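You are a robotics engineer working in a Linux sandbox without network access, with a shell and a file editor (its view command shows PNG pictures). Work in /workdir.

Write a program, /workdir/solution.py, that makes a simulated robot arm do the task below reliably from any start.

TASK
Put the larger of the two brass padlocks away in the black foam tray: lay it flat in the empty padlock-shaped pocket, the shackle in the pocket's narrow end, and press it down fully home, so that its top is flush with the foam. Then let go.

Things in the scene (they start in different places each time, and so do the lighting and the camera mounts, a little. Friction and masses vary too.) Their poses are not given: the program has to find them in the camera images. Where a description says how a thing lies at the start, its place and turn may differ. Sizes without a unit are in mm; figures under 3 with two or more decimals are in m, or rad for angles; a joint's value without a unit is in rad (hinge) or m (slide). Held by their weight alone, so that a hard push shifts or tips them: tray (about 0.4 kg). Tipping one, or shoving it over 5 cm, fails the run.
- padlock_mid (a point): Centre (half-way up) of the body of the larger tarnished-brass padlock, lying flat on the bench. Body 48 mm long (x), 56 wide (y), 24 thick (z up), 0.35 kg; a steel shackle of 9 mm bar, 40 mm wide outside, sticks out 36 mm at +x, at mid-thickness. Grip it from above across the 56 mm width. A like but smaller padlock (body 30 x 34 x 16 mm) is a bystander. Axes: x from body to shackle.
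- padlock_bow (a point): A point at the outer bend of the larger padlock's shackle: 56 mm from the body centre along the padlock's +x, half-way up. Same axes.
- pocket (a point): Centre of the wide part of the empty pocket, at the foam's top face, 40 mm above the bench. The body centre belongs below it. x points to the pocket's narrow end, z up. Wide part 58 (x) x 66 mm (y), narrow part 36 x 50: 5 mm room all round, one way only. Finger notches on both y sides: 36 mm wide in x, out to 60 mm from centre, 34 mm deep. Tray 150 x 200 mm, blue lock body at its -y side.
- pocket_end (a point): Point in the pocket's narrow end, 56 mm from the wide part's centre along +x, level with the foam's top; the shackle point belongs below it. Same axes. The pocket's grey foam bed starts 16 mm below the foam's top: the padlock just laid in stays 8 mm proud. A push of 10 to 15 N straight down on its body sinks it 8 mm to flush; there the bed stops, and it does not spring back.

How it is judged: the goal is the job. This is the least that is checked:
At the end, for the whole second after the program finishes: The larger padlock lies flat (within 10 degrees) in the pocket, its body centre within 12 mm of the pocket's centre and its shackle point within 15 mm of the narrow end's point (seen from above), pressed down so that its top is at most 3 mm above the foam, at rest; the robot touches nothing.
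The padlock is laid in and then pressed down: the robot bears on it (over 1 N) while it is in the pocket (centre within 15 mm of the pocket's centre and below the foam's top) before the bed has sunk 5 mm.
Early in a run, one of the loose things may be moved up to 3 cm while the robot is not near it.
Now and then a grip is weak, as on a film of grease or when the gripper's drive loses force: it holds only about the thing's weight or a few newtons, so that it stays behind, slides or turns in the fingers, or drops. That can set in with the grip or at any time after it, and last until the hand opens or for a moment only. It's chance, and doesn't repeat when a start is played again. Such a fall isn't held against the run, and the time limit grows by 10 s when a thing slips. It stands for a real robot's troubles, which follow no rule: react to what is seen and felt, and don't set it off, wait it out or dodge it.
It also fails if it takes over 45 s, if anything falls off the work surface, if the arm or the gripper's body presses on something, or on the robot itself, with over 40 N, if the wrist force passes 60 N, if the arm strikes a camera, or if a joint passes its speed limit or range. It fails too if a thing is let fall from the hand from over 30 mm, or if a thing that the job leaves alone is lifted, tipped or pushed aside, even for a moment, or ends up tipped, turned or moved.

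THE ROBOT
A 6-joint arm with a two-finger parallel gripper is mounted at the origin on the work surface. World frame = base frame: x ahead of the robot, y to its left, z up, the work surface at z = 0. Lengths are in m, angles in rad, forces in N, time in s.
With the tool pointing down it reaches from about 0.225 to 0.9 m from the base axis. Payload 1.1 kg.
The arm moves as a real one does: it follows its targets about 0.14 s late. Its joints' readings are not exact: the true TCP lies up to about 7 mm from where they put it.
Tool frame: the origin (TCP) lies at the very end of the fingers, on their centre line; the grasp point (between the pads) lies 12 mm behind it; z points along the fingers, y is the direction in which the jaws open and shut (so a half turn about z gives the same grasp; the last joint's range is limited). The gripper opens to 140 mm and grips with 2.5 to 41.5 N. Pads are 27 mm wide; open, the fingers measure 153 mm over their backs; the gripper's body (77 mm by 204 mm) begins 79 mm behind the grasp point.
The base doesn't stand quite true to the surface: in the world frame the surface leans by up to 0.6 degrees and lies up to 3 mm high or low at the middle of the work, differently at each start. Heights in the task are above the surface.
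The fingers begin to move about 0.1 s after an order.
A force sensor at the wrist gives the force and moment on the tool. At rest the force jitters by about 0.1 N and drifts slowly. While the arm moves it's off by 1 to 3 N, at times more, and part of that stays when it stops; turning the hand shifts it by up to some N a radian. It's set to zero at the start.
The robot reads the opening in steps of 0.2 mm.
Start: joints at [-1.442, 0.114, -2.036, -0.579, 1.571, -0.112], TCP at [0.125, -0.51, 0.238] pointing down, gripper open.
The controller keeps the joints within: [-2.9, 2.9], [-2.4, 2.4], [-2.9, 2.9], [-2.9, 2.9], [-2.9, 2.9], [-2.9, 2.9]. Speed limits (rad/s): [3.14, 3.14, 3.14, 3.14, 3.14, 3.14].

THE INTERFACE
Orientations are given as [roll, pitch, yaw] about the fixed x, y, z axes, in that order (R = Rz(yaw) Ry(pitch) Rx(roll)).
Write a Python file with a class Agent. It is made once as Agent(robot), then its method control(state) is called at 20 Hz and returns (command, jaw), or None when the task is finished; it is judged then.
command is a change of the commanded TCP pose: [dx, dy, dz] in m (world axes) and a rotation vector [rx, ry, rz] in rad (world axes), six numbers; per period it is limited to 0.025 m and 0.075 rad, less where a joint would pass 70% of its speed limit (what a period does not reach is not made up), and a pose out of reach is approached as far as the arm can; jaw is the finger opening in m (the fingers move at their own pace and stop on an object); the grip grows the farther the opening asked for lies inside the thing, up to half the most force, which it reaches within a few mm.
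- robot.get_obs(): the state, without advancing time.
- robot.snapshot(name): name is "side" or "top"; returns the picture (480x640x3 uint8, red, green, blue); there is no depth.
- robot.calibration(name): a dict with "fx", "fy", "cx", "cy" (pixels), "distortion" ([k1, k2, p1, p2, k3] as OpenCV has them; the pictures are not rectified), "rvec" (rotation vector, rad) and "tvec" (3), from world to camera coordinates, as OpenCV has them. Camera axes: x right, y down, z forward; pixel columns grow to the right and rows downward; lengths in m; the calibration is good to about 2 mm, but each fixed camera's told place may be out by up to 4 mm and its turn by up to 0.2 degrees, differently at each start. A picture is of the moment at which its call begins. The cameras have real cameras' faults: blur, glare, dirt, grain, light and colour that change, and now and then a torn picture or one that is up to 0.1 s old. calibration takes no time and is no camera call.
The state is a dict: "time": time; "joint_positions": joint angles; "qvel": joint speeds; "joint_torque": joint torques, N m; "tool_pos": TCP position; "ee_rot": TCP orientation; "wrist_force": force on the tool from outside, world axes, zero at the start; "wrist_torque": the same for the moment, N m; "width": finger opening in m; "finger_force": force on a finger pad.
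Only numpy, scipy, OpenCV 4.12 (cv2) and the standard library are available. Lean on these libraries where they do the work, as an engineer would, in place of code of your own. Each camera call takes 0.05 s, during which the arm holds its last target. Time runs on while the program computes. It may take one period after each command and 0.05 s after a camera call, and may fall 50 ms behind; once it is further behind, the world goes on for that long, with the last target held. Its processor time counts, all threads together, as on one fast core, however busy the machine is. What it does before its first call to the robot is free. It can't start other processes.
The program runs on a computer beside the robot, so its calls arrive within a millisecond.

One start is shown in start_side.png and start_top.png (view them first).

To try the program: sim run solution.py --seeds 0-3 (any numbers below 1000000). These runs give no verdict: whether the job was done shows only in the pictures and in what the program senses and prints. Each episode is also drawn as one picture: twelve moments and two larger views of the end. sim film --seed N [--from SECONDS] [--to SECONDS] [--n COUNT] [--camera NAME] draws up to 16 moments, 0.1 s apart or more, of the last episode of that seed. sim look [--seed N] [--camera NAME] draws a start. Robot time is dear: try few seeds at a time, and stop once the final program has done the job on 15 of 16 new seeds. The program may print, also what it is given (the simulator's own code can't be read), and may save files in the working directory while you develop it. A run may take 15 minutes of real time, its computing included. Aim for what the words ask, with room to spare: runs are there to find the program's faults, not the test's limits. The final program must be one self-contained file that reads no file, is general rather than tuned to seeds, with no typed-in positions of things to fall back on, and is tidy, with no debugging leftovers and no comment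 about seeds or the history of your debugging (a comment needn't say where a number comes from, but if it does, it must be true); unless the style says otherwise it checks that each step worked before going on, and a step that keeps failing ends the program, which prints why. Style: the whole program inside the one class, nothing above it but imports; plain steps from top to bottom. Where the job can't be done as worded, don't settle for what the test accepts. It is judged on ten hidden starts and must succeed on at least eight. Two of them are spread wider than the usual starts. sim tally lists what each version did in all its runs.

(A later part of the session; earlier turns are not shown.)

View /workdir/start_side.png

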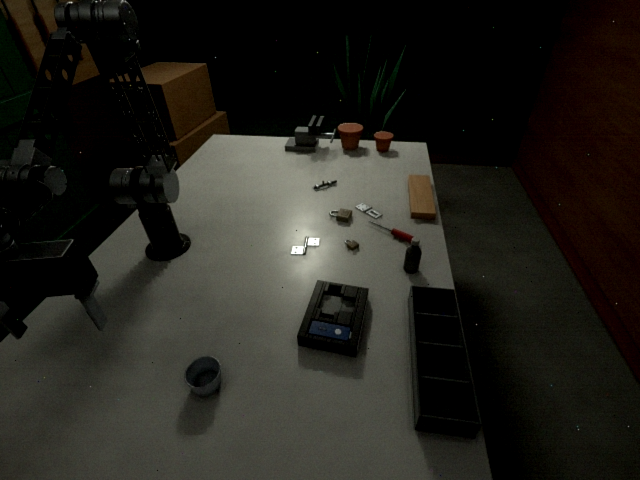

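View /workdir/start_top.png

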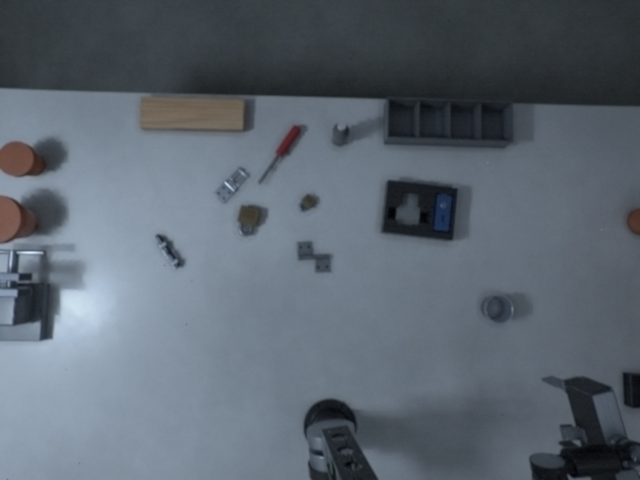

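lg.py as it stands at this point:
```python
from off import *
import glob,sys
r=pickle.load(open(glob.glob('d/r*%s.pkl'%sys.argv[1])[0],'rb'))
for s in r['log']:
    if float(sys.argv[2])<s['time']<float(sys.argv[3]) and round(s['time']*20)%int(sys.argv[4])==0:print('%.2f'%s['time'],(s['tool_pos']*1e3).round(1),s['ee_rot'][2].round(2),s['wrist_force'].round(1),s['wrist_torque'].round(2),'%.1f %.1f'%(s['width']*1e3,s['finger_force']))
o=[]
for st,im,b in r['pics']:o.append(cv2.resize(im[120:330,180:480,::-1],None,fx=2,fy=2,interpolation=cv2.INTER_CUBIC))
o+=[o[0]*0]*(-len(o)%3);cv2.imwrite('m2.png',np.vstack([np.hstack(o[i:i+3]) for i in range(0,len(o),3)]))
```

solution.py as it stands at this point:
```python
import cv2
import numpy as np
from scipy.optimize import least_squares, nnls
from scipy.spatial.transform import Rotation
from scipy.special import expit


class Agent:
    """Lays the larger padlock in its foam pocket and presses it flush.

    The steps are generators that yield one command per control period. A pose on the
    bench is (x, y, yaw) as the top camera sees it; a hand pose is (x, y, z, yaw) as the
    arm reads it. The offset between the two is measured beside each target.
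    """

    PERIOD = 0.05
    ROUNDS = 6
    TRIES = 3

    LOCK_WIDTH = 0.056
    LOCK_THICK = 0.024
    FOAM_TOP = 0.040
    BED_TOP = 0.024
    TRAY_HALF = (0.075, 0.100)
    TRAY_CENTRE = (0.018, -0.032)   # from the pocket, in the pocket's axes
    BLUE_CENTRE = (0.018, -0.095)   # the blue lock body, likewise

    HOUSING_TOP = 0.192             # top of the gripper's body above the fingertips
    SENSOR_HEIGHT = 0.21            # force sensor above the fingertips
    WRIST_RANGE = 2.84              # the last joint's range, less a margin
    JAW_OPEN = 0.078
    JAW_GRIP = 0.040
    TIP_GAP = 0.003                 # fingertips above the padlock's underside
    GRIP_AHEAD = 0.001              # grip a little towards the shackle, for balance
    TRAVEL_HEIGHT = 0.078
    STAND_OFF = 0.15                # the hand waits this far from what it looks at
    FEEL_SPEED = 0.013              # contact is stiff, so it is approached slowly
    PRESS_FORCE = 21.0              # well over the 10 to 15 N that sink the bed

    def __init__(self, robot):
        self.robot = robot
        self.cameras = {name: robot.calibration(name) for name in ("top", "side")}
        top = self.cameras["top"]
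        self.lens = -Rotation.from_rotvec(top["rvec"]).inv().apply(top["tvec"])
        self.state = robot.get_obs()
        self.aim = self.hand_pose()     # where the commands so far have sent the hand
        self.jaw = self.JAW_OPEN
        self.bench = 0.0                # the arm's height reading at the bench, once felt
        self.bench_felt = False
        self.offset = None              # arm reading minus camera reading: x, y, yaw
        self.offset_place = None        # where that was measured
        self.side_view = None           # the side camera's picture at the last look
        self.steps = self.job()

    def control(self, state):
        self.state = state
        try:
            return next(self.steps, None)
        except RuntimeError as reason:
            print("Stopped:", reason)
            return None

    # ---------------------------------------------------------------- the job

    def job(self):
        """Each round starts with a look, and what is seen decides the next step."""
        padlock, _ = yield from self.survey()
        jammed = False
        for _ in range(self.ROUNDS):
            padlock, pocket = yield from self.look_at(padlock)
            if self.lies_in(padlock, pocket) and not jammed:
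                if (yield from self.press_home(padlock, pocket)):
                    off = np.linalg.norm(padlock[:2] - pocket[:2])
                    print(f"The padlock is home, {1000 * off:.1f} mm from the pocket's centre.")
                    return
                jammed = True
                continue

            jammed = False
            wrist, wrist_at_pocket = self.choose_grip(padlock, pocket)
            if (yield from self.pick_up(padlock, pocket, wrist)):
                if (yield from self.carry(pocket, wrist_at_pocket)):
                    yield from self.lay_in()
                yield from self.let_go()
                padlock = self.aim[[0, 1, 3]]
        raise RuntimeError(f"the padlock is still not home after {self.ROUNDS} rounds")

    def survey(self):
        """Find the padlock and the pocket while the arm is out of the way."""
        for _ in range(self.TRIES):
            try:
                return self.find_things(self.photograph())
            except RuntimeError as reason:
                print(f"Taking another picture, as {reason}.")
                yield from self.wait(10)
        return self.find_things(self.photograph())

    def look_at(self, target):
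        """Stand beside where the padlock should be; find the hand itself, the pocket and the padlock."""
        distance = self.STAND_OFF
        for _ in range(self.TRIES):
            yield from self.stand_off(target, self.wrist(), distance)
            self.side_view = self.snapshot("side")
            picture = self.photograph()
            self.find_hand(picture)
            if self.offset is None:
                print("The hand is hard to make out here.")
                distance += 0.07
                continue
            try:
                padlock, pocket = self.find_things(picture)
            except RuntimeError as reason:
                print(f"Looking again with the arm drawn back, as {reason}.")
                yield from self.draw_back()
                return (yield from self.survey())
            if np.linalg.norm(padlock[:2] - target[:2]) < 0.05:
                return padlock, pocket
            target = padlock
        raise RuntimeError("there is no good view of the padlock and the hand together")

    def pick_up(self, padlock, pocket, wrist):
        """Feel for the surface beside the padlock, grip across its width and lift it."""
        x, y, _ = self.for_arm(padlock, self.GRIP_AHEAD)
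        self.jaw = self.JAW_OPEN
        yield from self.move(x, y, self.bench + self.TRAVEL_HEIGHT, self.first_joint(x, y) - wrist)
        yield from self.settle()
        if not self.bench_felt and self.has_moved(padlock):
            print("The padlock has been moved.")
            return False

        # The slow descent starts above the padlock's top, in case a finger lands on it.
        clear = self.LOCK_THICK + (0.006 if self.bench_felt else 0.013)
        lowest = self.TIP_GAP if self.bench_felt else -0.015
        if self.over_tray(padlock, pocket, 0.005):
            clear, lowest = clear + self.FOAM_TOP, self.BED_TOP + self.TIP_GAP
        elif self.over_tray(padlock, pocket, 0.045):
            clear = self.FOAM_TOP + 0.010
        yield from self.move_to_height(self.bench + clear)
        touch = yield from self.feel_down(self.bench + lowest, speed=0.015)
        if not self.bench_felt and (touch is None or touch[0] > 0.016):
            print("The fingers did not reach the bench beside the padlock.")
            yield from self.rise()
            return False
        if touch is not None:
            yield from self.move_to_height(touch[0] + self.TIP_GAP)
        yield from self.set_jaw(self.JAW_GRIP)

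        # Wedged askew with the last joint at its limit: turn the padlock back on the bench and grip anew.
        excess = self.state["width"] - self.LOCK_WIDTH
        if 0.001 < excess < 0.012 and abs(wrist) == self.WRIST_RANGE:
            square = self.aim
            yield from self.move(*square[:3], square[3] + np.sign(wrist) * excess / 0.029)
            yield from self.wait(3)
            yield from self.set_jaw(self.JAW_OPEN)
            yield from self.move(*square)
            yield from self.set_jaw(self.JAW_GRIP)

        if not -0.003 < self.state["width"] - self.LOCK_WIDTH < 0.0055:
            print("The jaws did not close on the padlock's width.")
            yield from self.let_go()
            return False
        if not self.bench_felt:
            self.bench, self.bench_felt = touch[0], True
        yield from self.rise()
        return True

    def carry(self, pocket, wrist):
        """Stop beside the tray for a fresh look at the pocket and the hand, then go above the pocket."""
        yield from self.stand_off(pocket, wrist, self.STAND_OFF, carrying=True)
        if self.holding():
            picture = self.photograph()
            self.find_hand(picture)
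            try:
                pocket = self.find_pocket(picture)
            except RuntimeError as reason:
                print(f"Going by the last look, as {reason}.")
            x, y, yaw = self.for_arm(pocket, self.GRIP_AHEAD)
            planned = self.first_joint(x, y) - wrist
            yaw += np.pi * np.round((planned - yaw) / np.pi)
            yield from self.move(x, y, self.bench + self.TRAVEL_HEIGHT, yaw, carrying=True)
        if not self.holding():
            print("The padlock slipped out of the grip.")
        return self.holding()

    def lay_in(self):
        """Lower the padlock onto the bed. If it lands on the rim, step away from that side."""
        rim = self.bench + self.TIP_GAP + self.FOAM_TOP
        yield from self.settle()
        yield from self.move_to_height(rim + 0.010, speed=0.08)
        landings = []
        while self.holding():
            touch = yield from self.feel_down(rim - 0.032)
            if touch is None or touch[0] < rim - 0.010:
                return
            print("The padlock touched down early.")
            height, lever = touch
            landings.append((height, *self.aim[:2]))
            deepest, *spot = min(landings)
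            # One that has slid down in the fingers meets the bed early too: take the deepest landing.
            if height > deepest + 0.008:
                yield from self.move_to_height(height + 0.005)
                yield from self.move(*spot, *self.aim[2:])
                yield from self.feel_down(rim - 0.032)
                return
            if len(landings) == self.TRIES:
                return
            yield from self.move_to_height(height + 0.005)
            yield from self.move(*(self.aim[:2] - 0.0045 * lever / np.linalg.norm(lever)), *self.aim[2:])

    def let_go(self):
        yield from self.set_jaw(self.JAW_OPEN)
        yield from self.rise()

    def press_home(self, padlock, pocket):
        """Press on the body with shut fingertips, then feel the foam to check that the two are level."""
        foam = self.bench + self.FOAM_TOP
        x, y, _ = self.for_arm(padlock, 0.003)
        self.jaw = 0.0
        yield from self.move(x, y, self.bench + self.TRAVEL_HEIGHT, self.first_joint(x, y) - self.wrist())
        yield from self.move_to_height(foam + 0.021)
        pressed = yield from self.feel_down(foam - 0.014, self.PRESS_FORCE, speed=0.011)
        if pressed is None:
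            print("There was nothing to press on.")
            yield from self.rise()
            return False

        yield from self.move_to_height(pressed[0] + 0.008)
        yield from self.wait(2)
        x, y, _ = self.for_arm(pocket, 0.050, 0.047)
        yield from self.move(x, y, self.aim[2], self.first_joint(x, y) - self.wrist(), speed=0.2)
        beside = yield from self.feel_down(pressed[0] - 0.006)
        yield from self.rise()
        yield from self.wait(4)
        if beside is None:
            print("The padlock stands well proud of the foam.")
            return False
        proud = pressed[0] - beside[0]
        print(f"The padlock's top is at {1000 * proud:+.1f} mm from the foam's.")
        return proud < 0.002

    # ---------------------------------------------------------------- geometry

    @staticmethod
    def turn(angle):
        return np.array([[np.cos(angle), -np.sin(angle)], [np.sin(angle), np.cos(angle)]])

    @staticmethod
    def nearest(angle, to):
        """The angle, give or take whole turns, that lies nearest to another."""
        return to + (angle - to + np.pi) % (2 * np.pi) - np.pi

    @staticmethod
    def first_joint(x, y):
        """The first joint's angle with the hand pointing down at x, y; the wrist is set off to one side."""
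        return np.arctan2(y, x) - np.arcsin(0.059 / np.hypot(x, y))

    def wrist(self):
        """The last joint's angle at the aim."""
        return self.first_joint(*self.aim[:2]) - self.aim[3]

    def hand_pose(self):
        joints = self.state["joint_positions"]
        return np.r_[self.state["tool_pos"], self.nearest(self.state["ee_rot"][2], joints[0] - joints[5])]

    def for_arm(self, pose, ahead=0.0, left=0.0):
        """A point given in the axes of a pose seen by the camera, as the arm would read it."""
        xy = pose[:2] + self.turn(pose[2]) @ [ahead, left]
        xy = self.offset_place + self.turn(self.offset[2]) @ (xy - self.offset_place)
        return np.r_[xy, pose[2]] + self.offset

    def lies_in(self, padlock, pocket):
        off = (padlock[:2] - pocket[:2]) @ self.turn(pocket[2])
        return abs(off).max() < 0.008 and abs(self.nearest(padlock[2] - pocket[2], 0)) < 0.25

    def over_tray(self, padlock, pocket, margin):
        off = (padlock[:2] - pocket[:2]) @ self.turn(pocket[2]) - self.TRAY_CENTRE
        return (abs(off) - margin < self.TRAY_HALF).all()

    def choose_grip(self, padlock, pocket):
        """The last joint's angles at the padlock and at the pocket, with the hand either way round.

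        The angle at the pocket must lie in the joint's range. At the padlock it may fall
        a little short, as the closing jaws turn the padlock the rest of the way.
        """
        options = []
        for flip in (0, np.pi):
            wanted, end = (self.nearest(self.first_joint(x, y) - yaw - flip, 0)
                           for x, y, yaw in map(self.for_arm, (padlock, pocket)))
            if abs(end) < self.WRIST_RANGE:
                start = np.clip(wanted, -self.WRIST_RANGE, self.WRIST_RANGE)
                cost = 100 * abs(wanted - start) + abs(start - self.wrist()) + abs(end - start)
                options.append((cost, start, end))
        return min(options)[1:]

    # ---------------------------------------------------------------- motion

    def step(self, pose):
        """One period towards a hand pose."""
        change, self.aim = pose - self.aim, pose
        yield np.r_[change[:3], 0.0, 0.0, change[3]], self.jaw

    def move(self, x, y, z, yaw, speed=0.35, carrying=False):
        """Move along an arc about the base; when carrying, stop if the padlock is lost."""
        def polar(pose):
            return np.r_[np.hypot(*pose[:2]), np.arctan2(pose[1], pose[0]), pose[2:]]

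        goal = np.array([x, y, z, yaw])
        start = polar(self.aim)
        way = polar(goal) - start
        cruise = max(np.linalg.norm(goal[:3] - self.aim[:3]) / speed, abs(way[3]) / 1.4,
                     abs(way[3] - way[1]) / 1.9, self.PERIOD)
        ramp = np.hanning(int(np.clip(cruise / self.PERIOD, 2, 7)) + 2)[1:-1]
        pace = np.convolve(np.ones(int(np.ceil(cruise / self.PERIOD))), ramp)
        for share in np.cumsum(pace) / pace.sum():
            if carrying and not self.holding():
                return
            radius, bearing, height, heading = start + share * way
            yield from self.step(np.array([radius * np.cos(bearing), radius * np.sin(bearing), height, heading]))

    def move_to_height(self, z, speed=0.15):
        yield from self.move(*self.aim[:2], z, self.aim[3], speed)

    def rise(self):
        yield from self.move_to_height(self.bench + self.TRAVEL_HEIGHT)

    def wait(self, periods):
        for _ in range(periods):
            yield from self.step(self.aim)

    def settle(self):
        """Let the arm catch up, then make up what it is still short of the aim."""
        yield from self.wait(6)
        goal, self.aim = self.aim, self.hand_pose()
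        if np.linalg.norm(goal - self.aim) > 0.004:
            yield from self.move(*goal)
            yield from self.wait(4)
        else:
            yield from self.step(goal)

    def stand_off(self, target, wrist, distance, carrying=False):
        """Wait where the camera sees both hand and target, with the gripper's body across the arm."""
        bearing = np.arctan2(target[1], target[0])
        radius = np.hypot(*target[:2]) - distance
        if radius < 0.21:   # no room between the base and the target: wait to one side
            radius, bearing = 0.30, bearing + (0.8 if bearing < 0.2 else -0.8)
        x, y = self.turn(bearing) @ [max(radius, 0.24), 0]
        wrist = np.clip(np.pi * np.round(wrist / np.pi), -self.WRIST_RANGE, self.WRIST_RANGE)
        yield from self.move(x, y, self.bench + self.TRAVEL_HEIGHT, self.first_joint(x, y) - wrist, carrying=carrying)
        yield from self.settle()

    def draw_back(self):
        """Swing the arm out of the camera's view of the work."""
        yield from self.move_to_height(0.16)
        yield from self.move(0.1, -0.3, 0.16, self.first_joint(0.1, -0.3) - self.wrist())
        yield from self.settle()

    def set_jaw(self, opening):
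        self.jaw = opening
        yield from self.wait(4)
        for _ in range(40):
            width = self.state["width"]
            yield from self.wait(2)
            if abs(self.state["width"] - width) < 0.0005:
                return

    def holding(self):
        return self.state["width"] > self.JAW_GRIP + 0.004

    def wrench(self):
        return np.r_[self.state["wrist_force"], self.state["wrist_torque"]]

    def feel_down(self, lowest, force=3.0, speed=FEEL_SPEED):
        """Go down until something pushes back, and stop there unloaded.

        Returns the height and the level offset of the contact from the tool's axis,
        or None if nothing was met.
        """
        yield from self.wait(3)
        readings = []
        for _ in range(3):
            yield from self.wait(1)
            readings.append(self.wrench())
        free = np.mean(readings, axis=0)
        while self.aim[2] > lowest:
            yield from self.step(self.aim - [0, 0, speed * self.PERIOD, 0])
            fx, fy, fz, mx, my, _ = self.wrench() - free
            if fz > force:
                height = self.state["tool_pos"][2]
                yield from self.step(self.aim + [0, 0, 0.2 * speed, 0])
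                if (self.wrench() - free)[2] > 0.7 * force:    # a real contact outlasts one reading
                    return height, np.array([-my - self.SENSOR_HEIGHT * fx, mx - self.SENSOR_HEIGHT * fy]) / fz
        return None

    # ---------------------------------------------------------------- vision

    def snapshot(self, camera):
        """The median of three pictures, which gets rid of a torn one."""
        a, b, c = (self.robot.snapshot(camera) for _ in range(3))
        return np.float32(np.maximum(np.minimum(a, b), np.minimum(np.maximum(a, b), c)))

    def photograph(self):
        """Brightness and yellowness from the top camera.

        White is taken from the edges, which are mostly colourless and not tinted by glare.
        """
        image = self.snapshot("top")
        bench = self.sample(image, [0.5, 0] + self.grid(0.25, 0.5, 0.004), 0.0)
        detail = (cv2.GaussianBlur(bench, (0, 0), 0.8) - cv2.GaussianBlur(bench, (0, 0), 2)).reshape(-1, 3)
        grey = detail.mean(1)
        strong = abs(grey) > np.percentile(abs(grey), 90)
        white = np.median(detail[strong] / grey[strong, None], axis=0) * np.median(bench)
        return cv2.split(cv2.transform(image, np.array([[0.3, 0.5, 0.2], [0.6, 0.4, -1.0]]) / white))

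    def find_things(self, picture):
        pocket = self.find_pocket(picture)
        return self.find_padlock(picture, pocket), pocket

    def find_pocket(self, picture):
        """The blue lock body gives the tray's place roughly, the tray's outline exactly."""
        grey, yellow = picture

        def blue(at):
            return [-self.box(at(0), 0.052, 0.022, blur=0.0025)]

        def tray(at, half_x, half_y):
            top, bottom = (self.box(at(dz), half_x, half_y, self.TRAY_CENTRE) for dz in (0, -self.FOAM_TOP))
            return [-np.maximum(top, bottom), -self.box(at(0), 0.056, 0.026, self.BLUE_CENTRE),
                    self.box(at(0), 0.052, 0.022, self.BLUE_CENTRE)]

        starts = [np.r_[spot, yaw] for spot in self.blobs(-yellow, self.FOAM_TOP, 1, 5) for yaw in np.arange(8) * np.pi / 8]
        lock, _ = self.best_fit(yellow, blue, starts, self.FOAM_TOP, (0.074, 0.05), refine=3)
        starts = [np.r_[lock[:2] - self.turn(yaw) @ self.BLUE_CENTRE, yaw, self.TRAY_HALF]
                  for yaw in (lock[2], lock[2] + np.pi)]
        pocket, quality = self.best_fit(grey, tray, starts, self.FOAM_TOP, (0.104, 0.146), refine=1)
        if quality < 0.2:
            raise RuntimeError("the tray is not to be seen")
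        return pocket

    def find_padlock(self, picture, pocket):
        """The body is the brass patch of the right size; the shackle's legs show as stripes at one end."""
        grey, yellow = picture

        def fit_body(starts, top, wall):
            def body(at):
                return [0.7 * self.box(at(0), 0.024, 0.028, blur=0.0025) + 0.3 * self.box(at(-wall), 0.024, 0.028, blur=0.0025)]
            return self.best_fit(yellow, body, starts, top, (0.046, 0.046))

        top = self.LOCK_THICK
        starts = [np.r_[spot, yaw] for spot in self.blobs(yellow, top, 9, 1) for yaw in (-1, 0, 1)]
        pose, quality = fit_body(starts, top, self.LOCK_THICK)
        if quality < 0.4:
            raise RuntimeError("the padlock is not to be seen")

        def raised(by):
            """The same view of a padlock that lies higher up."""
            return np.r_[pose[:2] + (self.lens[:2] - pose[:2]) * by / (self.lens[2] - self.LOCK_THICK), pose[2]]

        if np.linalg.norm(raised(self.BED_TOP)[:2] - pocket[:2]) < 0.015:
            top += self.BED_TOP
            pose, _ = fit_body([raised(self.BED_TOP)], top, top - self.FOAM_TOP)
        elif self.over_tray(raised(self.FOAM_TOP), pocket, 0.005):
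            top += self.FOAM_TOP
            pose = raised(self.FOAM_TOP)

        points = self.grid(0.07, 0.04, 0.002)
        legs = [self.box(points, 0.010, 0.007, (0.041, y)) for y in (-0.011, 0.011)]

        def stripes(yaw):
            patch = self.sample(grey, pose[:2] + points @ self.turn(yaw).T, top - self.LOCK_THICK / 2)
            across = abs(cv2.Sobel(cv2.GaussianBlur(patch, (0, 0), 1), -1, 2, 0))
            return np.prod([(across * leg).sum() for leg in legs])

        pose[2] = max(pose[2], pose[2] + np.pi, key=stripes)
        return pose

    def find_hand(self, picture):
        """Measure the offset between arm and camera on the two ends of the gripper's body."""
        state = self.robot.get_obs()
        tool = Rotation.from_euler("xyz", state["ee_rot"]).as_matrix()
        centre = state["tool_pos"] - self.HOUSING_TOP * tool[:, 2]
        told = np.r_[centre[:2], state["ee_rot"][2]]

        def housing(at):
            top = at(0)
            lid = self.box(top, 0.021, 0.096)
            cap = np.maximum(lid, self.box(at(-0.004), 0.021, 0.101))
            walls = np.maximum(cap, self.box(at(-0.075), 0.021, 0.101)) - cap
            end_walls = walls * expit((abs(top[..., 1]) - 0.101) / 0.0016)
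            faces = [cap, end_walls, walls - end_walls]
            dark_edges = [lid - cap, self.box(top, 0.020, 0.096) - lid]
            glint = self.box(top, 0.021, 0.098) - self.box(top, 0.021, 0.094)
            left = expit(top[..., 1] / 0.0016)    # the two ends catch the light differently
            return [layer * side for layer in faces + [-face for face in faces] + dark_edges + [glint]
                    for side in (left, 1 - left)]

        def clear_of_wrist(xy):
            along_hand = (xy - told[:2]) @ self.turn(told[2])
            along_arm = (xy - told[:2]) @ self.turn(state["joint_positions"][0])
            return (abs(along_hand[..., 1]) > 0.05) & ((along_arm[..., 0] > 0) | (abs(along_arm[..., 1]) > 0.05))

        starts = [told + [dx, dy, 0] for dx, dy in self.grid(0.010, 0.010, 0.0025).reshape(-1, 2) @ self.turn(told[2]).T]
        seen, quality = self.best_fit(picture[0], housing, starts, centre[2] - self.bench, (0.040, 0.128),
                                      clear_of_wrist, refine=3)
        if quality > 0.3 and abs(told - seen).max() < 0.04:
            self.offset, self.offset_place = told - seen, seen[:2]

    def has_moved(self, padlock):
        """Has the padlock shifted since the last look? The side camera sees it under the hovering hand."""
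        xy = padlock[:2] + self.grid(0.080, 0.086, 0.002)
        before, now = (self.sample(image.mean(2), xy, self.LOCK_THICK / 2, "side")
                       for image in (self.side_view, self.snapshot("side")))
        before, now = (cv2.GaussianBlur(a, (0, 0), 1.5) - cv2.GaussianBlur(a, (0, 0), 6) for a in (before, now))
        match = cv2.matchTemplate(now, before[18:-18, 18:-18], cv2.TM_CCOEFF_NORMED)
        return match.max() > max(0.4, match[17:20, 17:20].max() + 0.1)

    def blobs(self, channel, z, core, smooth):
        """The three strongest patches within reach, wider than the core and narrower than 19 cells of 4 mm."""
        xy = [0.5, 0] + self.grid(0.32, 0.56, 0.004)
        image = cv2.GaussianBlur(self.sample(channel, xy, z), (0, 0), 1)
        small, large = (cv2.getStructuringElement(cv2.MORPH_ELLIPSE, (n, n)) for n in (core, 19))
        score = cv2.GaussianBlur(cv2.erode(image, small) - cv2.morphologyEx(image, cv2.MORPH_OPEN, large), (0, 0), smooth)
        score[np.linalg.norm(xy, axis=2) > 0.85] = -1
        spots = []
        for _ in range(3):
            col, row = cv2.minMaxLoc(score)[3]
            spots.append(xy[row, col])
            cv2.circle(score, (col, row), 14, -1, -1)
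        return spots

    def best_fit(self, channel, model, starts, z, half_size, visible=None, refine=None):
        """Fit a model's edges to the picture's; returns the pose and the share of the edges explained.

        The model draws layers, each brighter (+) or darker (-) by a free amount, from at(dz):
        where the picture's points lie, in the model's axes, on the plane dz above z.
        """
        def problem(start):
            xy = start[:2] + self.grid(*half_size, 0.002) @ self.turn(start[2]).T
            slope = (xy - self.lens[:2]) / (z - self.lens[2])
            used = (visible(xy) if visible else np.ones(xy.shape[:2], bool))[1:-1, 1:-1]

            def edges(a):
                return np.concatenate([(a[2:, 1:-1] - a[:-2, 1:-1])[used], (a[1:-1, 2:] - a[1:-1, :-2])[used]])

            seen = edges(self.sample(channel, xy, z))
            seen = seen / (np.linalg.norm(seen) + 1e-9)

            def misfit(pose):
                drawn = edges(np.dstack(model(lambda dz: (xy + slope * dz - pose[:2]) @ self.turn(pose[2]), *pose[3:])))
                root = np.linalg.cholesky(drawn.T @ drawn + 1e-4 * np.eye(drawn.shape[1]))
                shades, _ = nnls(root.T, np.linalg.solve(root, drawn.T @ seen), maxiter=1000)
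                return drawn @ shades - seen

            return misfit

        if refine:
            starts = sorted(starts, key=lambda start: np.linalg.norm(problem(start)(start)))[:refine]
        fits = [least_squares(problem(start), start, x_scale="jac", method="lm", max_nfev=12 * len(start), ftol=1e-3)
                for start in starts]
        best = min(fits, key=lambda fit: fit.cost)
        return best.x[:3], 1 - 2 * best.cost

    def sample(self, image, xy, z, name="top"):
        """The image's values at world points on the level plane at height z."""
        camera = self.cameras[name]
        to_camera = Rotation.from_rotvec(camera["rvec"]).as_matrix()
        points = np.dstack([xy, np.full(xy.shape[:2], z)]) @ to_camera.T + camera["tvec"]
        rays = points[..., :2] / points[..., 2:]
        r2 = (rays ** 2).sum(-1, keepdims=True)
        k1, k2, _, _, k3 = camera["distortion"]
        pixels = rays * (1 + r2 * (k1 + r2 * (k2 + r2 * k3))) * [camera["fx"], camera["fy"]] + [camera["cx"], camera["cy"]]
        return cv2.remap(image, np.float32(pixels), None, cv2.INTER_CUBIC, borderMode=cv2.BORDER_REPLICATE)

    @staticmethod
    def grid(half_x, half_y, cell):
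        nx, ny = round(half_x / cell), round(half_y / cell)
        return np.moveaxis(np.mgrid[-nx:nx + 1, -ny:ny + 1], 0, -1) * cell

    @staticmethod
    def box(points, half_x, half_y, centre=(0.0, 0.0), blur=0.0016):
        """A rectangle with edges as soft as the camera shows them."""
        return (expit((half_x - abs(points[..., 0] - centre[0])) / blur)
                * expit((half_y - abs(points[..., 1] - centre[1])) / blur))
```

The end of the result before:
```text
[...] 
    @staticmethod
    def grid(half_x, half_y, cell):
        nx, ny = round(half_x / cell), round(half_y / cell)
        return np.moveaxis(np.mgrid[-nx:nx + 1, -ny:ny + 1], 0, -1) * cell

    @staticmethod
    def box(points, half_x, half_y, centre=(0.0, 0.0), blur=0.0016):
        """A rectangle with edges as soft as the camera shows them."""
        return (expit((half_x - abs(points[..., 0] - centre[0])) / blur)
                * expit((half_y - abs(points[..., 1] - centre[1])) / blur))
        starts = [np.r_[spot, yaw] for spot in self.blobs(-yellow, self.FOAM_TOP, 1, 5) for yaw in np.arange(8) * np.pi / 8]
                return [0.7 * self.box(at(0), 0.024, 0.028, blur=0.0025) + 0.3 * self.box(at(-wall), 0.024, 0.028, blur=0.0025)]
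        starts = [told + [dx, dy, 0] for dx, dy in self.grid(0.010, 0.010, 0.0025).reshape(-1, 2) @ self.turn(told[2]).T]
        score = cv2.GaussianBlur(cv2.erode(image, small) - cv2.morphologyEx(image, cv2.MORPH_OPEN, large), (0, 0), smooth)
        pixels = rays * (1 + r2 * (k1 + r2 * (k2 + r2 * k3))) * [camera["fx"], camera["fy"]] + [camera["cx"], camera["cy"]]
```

```bash
cd /workdir; python3 - <<'E'
import pickle,glob
for k in('2719','0519','4136','9667','9372'):
    L=pickle.load(open(glob.glob('d/r*%s.pkl'%k)[0],'rb'))['log']
    P=[s for s in L if s['width']<.002];i=next(i for i,s in enumerate(P) if s['wrist_force'][2]>6);j=next(i for i,s in enumerate(P) if s['wrist_force'][2]>20)
    print(k,'stroke %.1f'%((P[i]['tool_pos'][2]-P[j]['tool_pos'][2])*1e3),[round(s['wrist_force'][2]) for s in P[i:j+1]])
s=open('solution.py').read()
s=s.replace('''        yield from self.settle()
        yield from self.move_to_height(rim + 0.010, speed=0.08)
''','''        yield from self.move(*self.aim[:2], rim + 0.010, self.aim[3], speed=0.06, carrying=True)
        yield from self.settle()
''')
s=s.replace('''        starts = [np.r_[spot, yaw] for spot in self.blobs(-yellow, self.FOAM_TOP, 1, 5) for yaw in np.arange(8) * np.pi / 8]
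''','''        spots = self.blobs(-yellow, self.FOAM_TOP, core=1, smooth=5)
        starts = [np.r_[spot, yaw] for spot in spots for yaw in np.arange(8) * np.pi / 8]
''').replace("self.blobs(yellow, top, 9, 1)","self.blobs(yellow, top, core=9, smooth=1)")
s=s.replace('''                return [0.7 * self.box(at(0), 0.024, 0.028, blur=0.0025) + 0.3 * self.box(at(-wall), 0.024, 0.028, blur=0.0025)]
''','''                face, foot = (self.box(at(dz), 0.024, 0.028, blur=0.0025) for dz in (0, -wall))
                return [0.7 * face + 0.3 * foot]

''')
s=s.replace('''        starts = [told + [dx, dy, 0] for dx, dy in self.grid(0.010, 0.010, 0.0025).reshape(-1, 2) @ self.turn(told[2]).T]
''','''        shifts = self.grid(0.010, 0.010, 0.0025).reshape(-1, 2) @ self.turn(told[2]).T
        starts = [told + [dx, dy, 0] for dx, dy in shifts]
''')
s=s.replace('''        score = cv2.GaussianBlur(cv2.erode(image, small) - cv2.morphologyEx(image, cv2.MORPH_OPEN, large), (0, 0), smooth)
''','''        score = cv2.erode(image, small) - cv2.morphologyEx(image, cv2.MORPH_OPEN, large)
        score = cv2.GaussianBlur(score, (0, 0), smooth)
''')
s=s.replace('''        pixels = rays * (1 + r2 * (k1 + r2 * (k2 + r2 * k3))) * [camera["fx"], camera["fy"]] + [camera["cx"], camera["cy"]]
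''','''        rays = rays * (1 + r2 * (k1 + r2 * (k2 + r2 * k3)))
        pixels = rays * [camera["fx"], camera["fy"]] + [camera["cx"], camera["cy"]]
''')
s=s.replace("def move_to_height(self, z, speed=0.15):\n        yield from self.move(*self.aim[:2], z, self.aim[3], speed)","def move_to_height(self, z):\n        yield from self.move(*self.aim[:2], z, self.aim[3], speed=0.15)")
s=s.replace('''        where the picture's points lie, in the model's axes, on the plane dz above z.
''','''        where the picture's points lie, in the model's axes, on the plane dz above z.
        With refine given, only that many of the best starts are followed up.
''')
open('solution.py','w').write(s)
E
sim run solution.py --seeds 1000-1003
```

```text
2719 stroke 6.2 [6, 8, 9, 10, 10, 10, 10, 10, 10, 10, 10, 10, 10, 10, 10, 15, 16, 18, 20]
0519 stroke 6.1 [6, 8, 9, 9, 9, 9, 9, 9, 9, 10, 9, 9, 9, 9, 13, 15, 17, 19, 22]
4136 stroke 7.5 [8, 7, 9, 9, 10, 10, 10, 10, 10, 10, 10, 10, 10, 10, 10, 11, 11, 10, 14, 15, 18, 20, 22]
9667 stroke 7.4 [6, 9, 10, 10, 10, 10, 10, 10, 10, 10, 10, 10, 10, 10, 10, 10, 10, 15, 17, 20]
9372 stroke 8.1 [7, 8, 9, 9, 9, 9, 10, 9, 9, 10, 9, 10, 10, 10, 10, 10, 10, 10, 15, 17, 20]
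seed 1000: ran (33.17 s, 2.12 s of it while the program computed)
  peaks (forces smoothed over 0.04 s; joint_speed as a share of its limit): {'wrist_N': 22.97, 'joint_speed': 0.61}
  printed:
    The padlock has been moved.
    The padlock's top is at -0.6 mm from the foam's.
    The padlock is home, 2.9 mm from the pocket's centre.
seed 1001: ran (28.27 s, 1.88 s of it while the program computed)
  peaks (forces smoothed over 0.04 s; joint_speed as a share of its limit): {'wrist_N': 25.53, 'joint_speed': 0.43}
  printed:
    The padlock's top is at -0.2 mm from the foam's.
    The padlock is home, 1.4 mm from the pocket's centre.
seed 1002: ran (26.84 s, 1.79 s of it while the program computed)
  peaks (forces smoothed over 0.04 s; joint_speed as a share of its limit): {'wrist_N': 24.98, 'joint_speed': 0.48}
  printed:
    The padlock's top is at -0.1 mm from the foam's.
    The padlock is home, 2.6 mm from the pocket's centre.
seed 1003: ran (28.43 s, 1.63 s of it while the program computed)
  peaks (forces smoothed over 0.04 s; joint_speed as a share of its limit): {'wrist_N': 25.02, 'joint_speed': 0.36}
  printed:
    The padlock's top is at -0.4 mm from the foam's.
    The padlock is home, 4.8 mm from the pocket's centre.
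seed 1000 drawn, picture: /workdir/pics/film_24_1000.png
seed 1001 drawn, picture: /workdir/pics/film_24_1001.png
seed 1002 drawn, picture: /workdir/pics/film_24_1002.png
seed 1003 drawn, picture: /workdir/pics/film_24_1003.png
4 run
```

```bash
cd /workdir; sim run solution.py --seeds 1004-1009 | grep -v drawn
```

```text
seed 1004: ran (29.12 s, 1.77 s of it while the program computed)
  peaks (forces smoothed over 0.04 s; joint_speed as a share of its limit): {'wrist_N': 23.74, 'joint_speed': 0.44}
  printed:
    The padlock's top is at -0.8 mm from the foam's.
    The padlock is home, 2.9 mm from the pocket's centre.
seed 1005: ran (30.22 s, 1.97 s of it while the program computed)
  peaks (forces smoothed over 0.04 s; joint_speed as a share of its limit): {'wrist_N': 27.28, 'joint_speed': 0.4}
  printed:
    The padlock touched down early.
    The padlock touched down early.
    The padlock touched down early.
    The padlock's top is at -0.6 mm from the foam's.
    The padlock is home, 5.5 mm from the pocket's centre.
seed 1006: ran (27.93 s, 1.98 s of it while the program computed)
  peaks (forces smoothed over 0.04 s; joint_speed as a share of its limit): {'wrist_N': 23.65, 'joint_speed': 0.44}
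  printed:
    The padlock's top is at -1.0 mm from the foam's.
    The padlock is home, 2.5 mm from the pocket's centre.
seed 1007: ran (27.29 s, 1.84 s of it while the program computed)
  peaks (forces smoothed over 0.04 s; joint_speed as a share of its limit): {'wrist_N': 25.98, 'joint_speed': 0.4}
  printed:
    The padlock's top is at -0.7 mm from the foam's.
    The padlock is home, 1.8 mm from the pocket's centre.
seed 1008: ran (28.46 s, 1.76 s of it while the program computed)
  peaks (forces smoothed over 0.04 s; joint_speed as a share of its limit): {'wrist_N': 23.5, 'joint_speed': 0.41}
  printed:
    The padlock's top is at -0.7 mm from the foam's.
    The padlock is home, 0.9 mm from the pocket's centre.
seed 1009: ran (30.92 s, 1.93 s of it while the program computed)
  peaks (forces smoothed over 0.04 s; joint_speed as a share of its limit): {'wrist_N': 22.94, 'joint_speed': 0.45}
  printed:
    The padlock's top is at -0.9 mm from the foam's.
    The padlock is home, 2.7 mm from the pocket's centre.
6 run
```

```bash
cd /workdir; sim run solution.py --seeds 1010-1015 | grep -v drawn; sim tally | tail -4; sim film --seed 1005 --from 9 --to 22 --n 16
python3 - <<'E'
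import cv2,glob,numpy as np
o=[]
for s in range(1000,1016):
    im=cv2.imread(glob.glob(f'pics/film_*_{s}.png')[0])[675:,600:]
    c=cv2.resize(im[160:360,190:420],None,fx=2,fy=2,interpolation=cv2.INTER_CUBIC);cv2.putText(c,str(s),(4,18),0,.6,(0,0,255),2);o.append(c)
cv2.imwrite('m.png',np.vstack([np.hstack(o[i:i+4]) for i in range(0,16,4)]))
E
```

View /workdir/m.png

```text
seed 1010: ran (26.47 s, 1.72 s of it while the program computed)
  peaks (forces smoothed over 0.04 s; joint_speed as a share of its limit): {'wrist_N': 23.07, 'joint_speed': 0.4}
  printed:
    The padlock's top is at -0.5 mm from the foam's.
    The padlock is home, 0.5 mm from the pocket's centre.
seed 1011: ran (29.72 s, 1.57 s of it while the program computed)
  peaks (forces smoothed over 0.04 s; joint_speed as a share of its limit): {'wrist_N': 23.68, 'joint_speed': 0.44}
  printed:
    The padlock's top is at -0.7 mm from the foam's.
    The padlock is home, 1.3 mm from the pocket's centre.
seed 1012: ran (26.58 s, 1.73 s of it while the program computed)
  peaks (forces smoothed over 0.04 s; joint_speed as a share of its limit): {'wrist_N': 23.67, 'joint_speed': 0.41}
  printed:
    The padlock's top is at +0.2 mm from the foam's.
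    The padlock is home, 1.8 mm from the pocket's centre.
seed 1013: ran (30.66 s, 1.61 s of it while the program computed)
  peaks (forces smoothed over 0.04 s; joint_speed as a share of its limit): {'wrist_N': 24.66, 'joint_speed': 0.35}
  printed:
    The padlock touched down early.
    The padlock's top is at -0.4 mm from the foam's.
    The padlock is home, 0.4 mm from the pocket's centre.
seed 1014: ran (35.56 s, 2.46 s of it while the program computed)
  peaks (forces smoothed over 0.04 s; joint_speed as a share of its limit): {'wrist_N': 26.59, 'joint_speed': 0.4}
  printed:
    The padlock slipped out of the grip.
    The padlock's top is at -0.1 mm from the foam's.
    The padlock is home, 2.3 mm from the pocket's centre.
seed 1015: ran (29.19 s, 2.14 s of it while the program computed)
  peaks (forces smoothed over 0.04 s; joint_speed as a share of its limit): {'wrist_N': 23.19, 'joint_speed': 0.6}
  printed:
    The padlock's top is at -1.1 mm from the foam's.
    The padlock is home, 5.0 mm from the pocket's centre.
6 run
version 12, f.py: 1 runs, on seeds 4; peak wrist force 25 N, highest fall 2 mm, largest shift of a thing to be left alone 0 mm
version 13, f.py: 1 runs, on seeds 105; peak wrist force 24 N, highest fall 0 mm, largest shift of a thing to be left alone 0 mm
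version 14, f.py: 1 runs, on seeds 6; peak wrist force 25 N, highest fall 0 mm, largest shift of a thing to be left alone 0 mm
version 15, solution.py as it stands: 16 runs, on seeds 1000-1015; peak wrist force 27 N, highest fall 1 mm, largest shift of a thing to be left alone 0 mm
picture: /workdir/pics/part_1_1005.png
```

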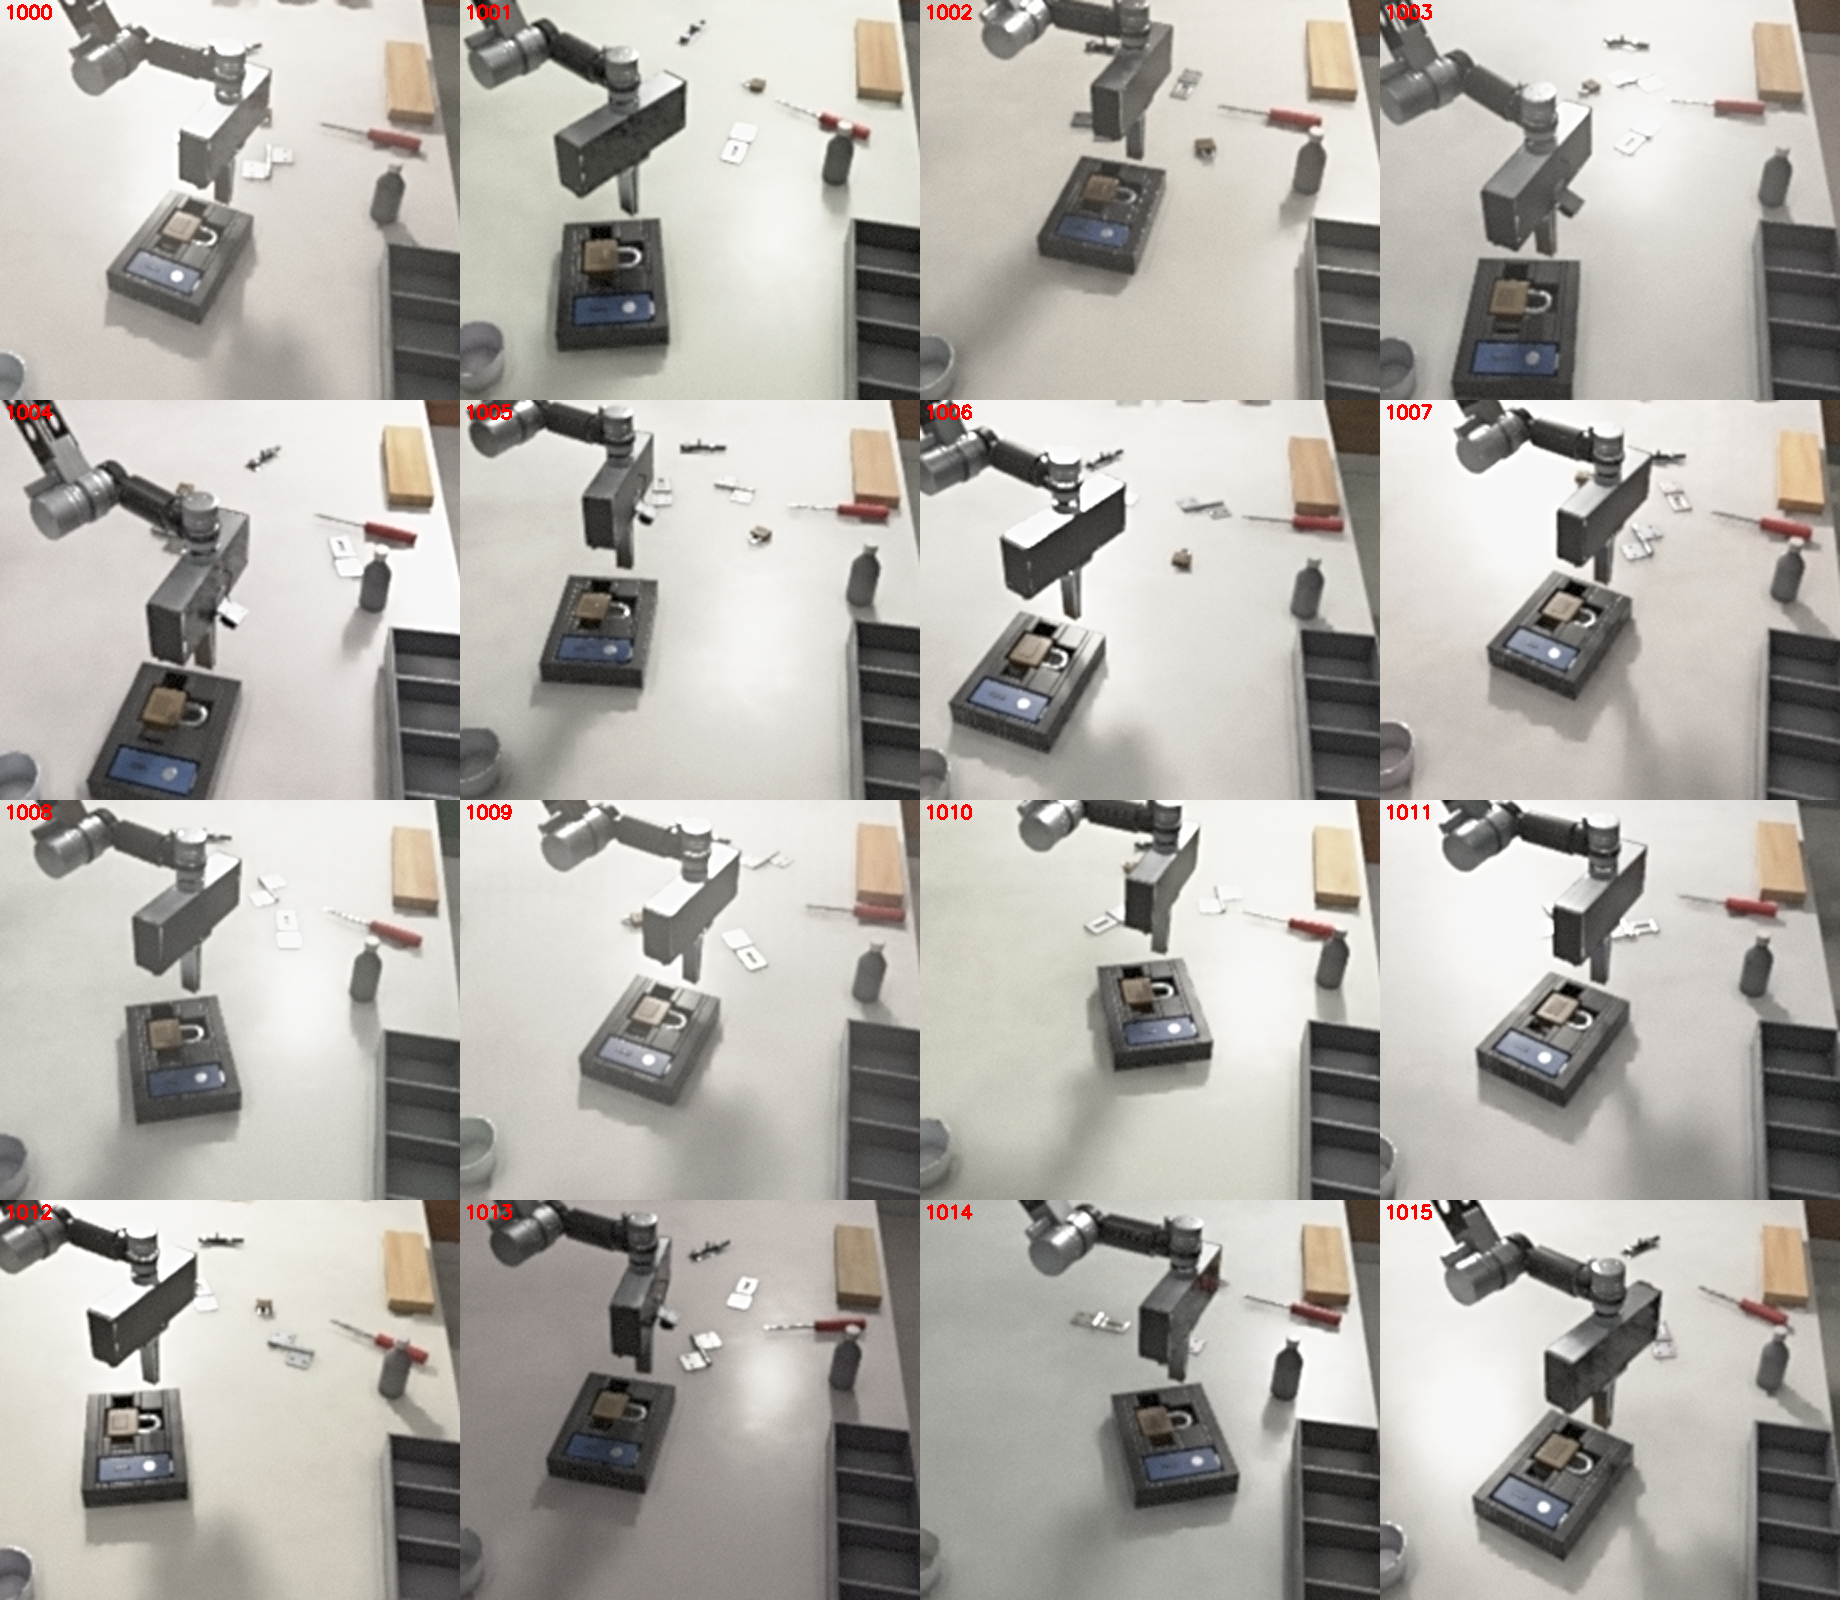

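View /workdir/pics/part_1_1005.png

```bash
cd /workdir; sim tally | cut -c1-170; grep -n -i "seed\|debug\|open(" solution.py
```

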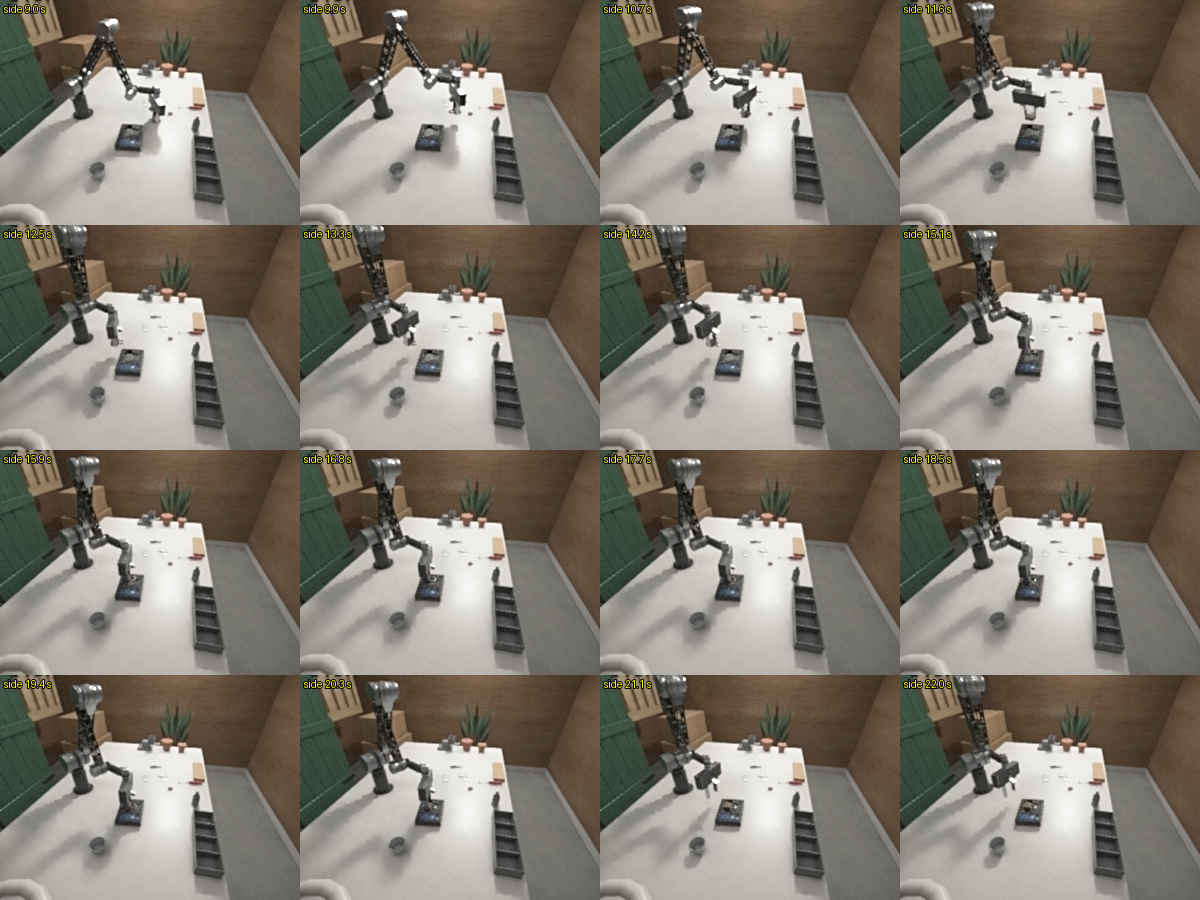

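```text
versions 1-3: 6 runs
version 4, dev.py: 4 runs, on seeds 108,117,172,192; peak wrist force 26 N, highest fall 0 mm, largest shift of a thing to be left alone 1 mm
version 5, f.py: 1 runs, on seeds 3; peak wrist force 23 N, highest fall 44 mm, largest shift of a thing to be left alone 0 mm
version 6, f.py: 1 runs, on seeds 4; peak wrist force 24 N, highest fall 38 mm, largest shift of a thing to be left alone 0 mm
version 7, f.py: 1 runs, on seeds 172; peak wrist force 24 N, highest fall 0 mm, largest shift of a thing to be left alone 0 mm
version 8, f.py: 1 runs, on seeds 5; peak wrist force 23 N, highest fall 36 mm, largest shift of a thing to be left alone 0 mm
version 9, f.py: 1 runs, on seeds 4; peak wrist force 23 N, highest fall 17 mm, largest shift of a thing to be left alone 0 mm
version 10, f.py: 1 runs, on seeds 6; peak wrist force 25 N, highest fall 20 mm, largest shift of a thing to be left alone 0 mm
version 11, f.py: 1 runs, on seeds 3; peak wrist force 29 N, highest fall 20 mm, largest shift of a thing to be left alone 0 mm
version 12, f.py: 1 runs, on seeds 4; peak wrist force 25 N, highest fall 2 mm, largest shift of a thing to be left alone 0 mm
version 13, f.py: 1 runs, on seeds 105; peak wrist force 24 N, highest fall 0 mm, largest shift of a thing to be left alone 0 mm
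version 14, f.py: 1 runs, on seeds 6; peak wrist force 25 N, highest fall 0 mm, largest shift of a thing to be left alone 0 mm
version 15, solution.py as it stands: 16 runs, on seeds 1000-1015; peak wrist force 27 N, highest fall 1 mm, largest shift of a thing to be left alone 0 mm
```

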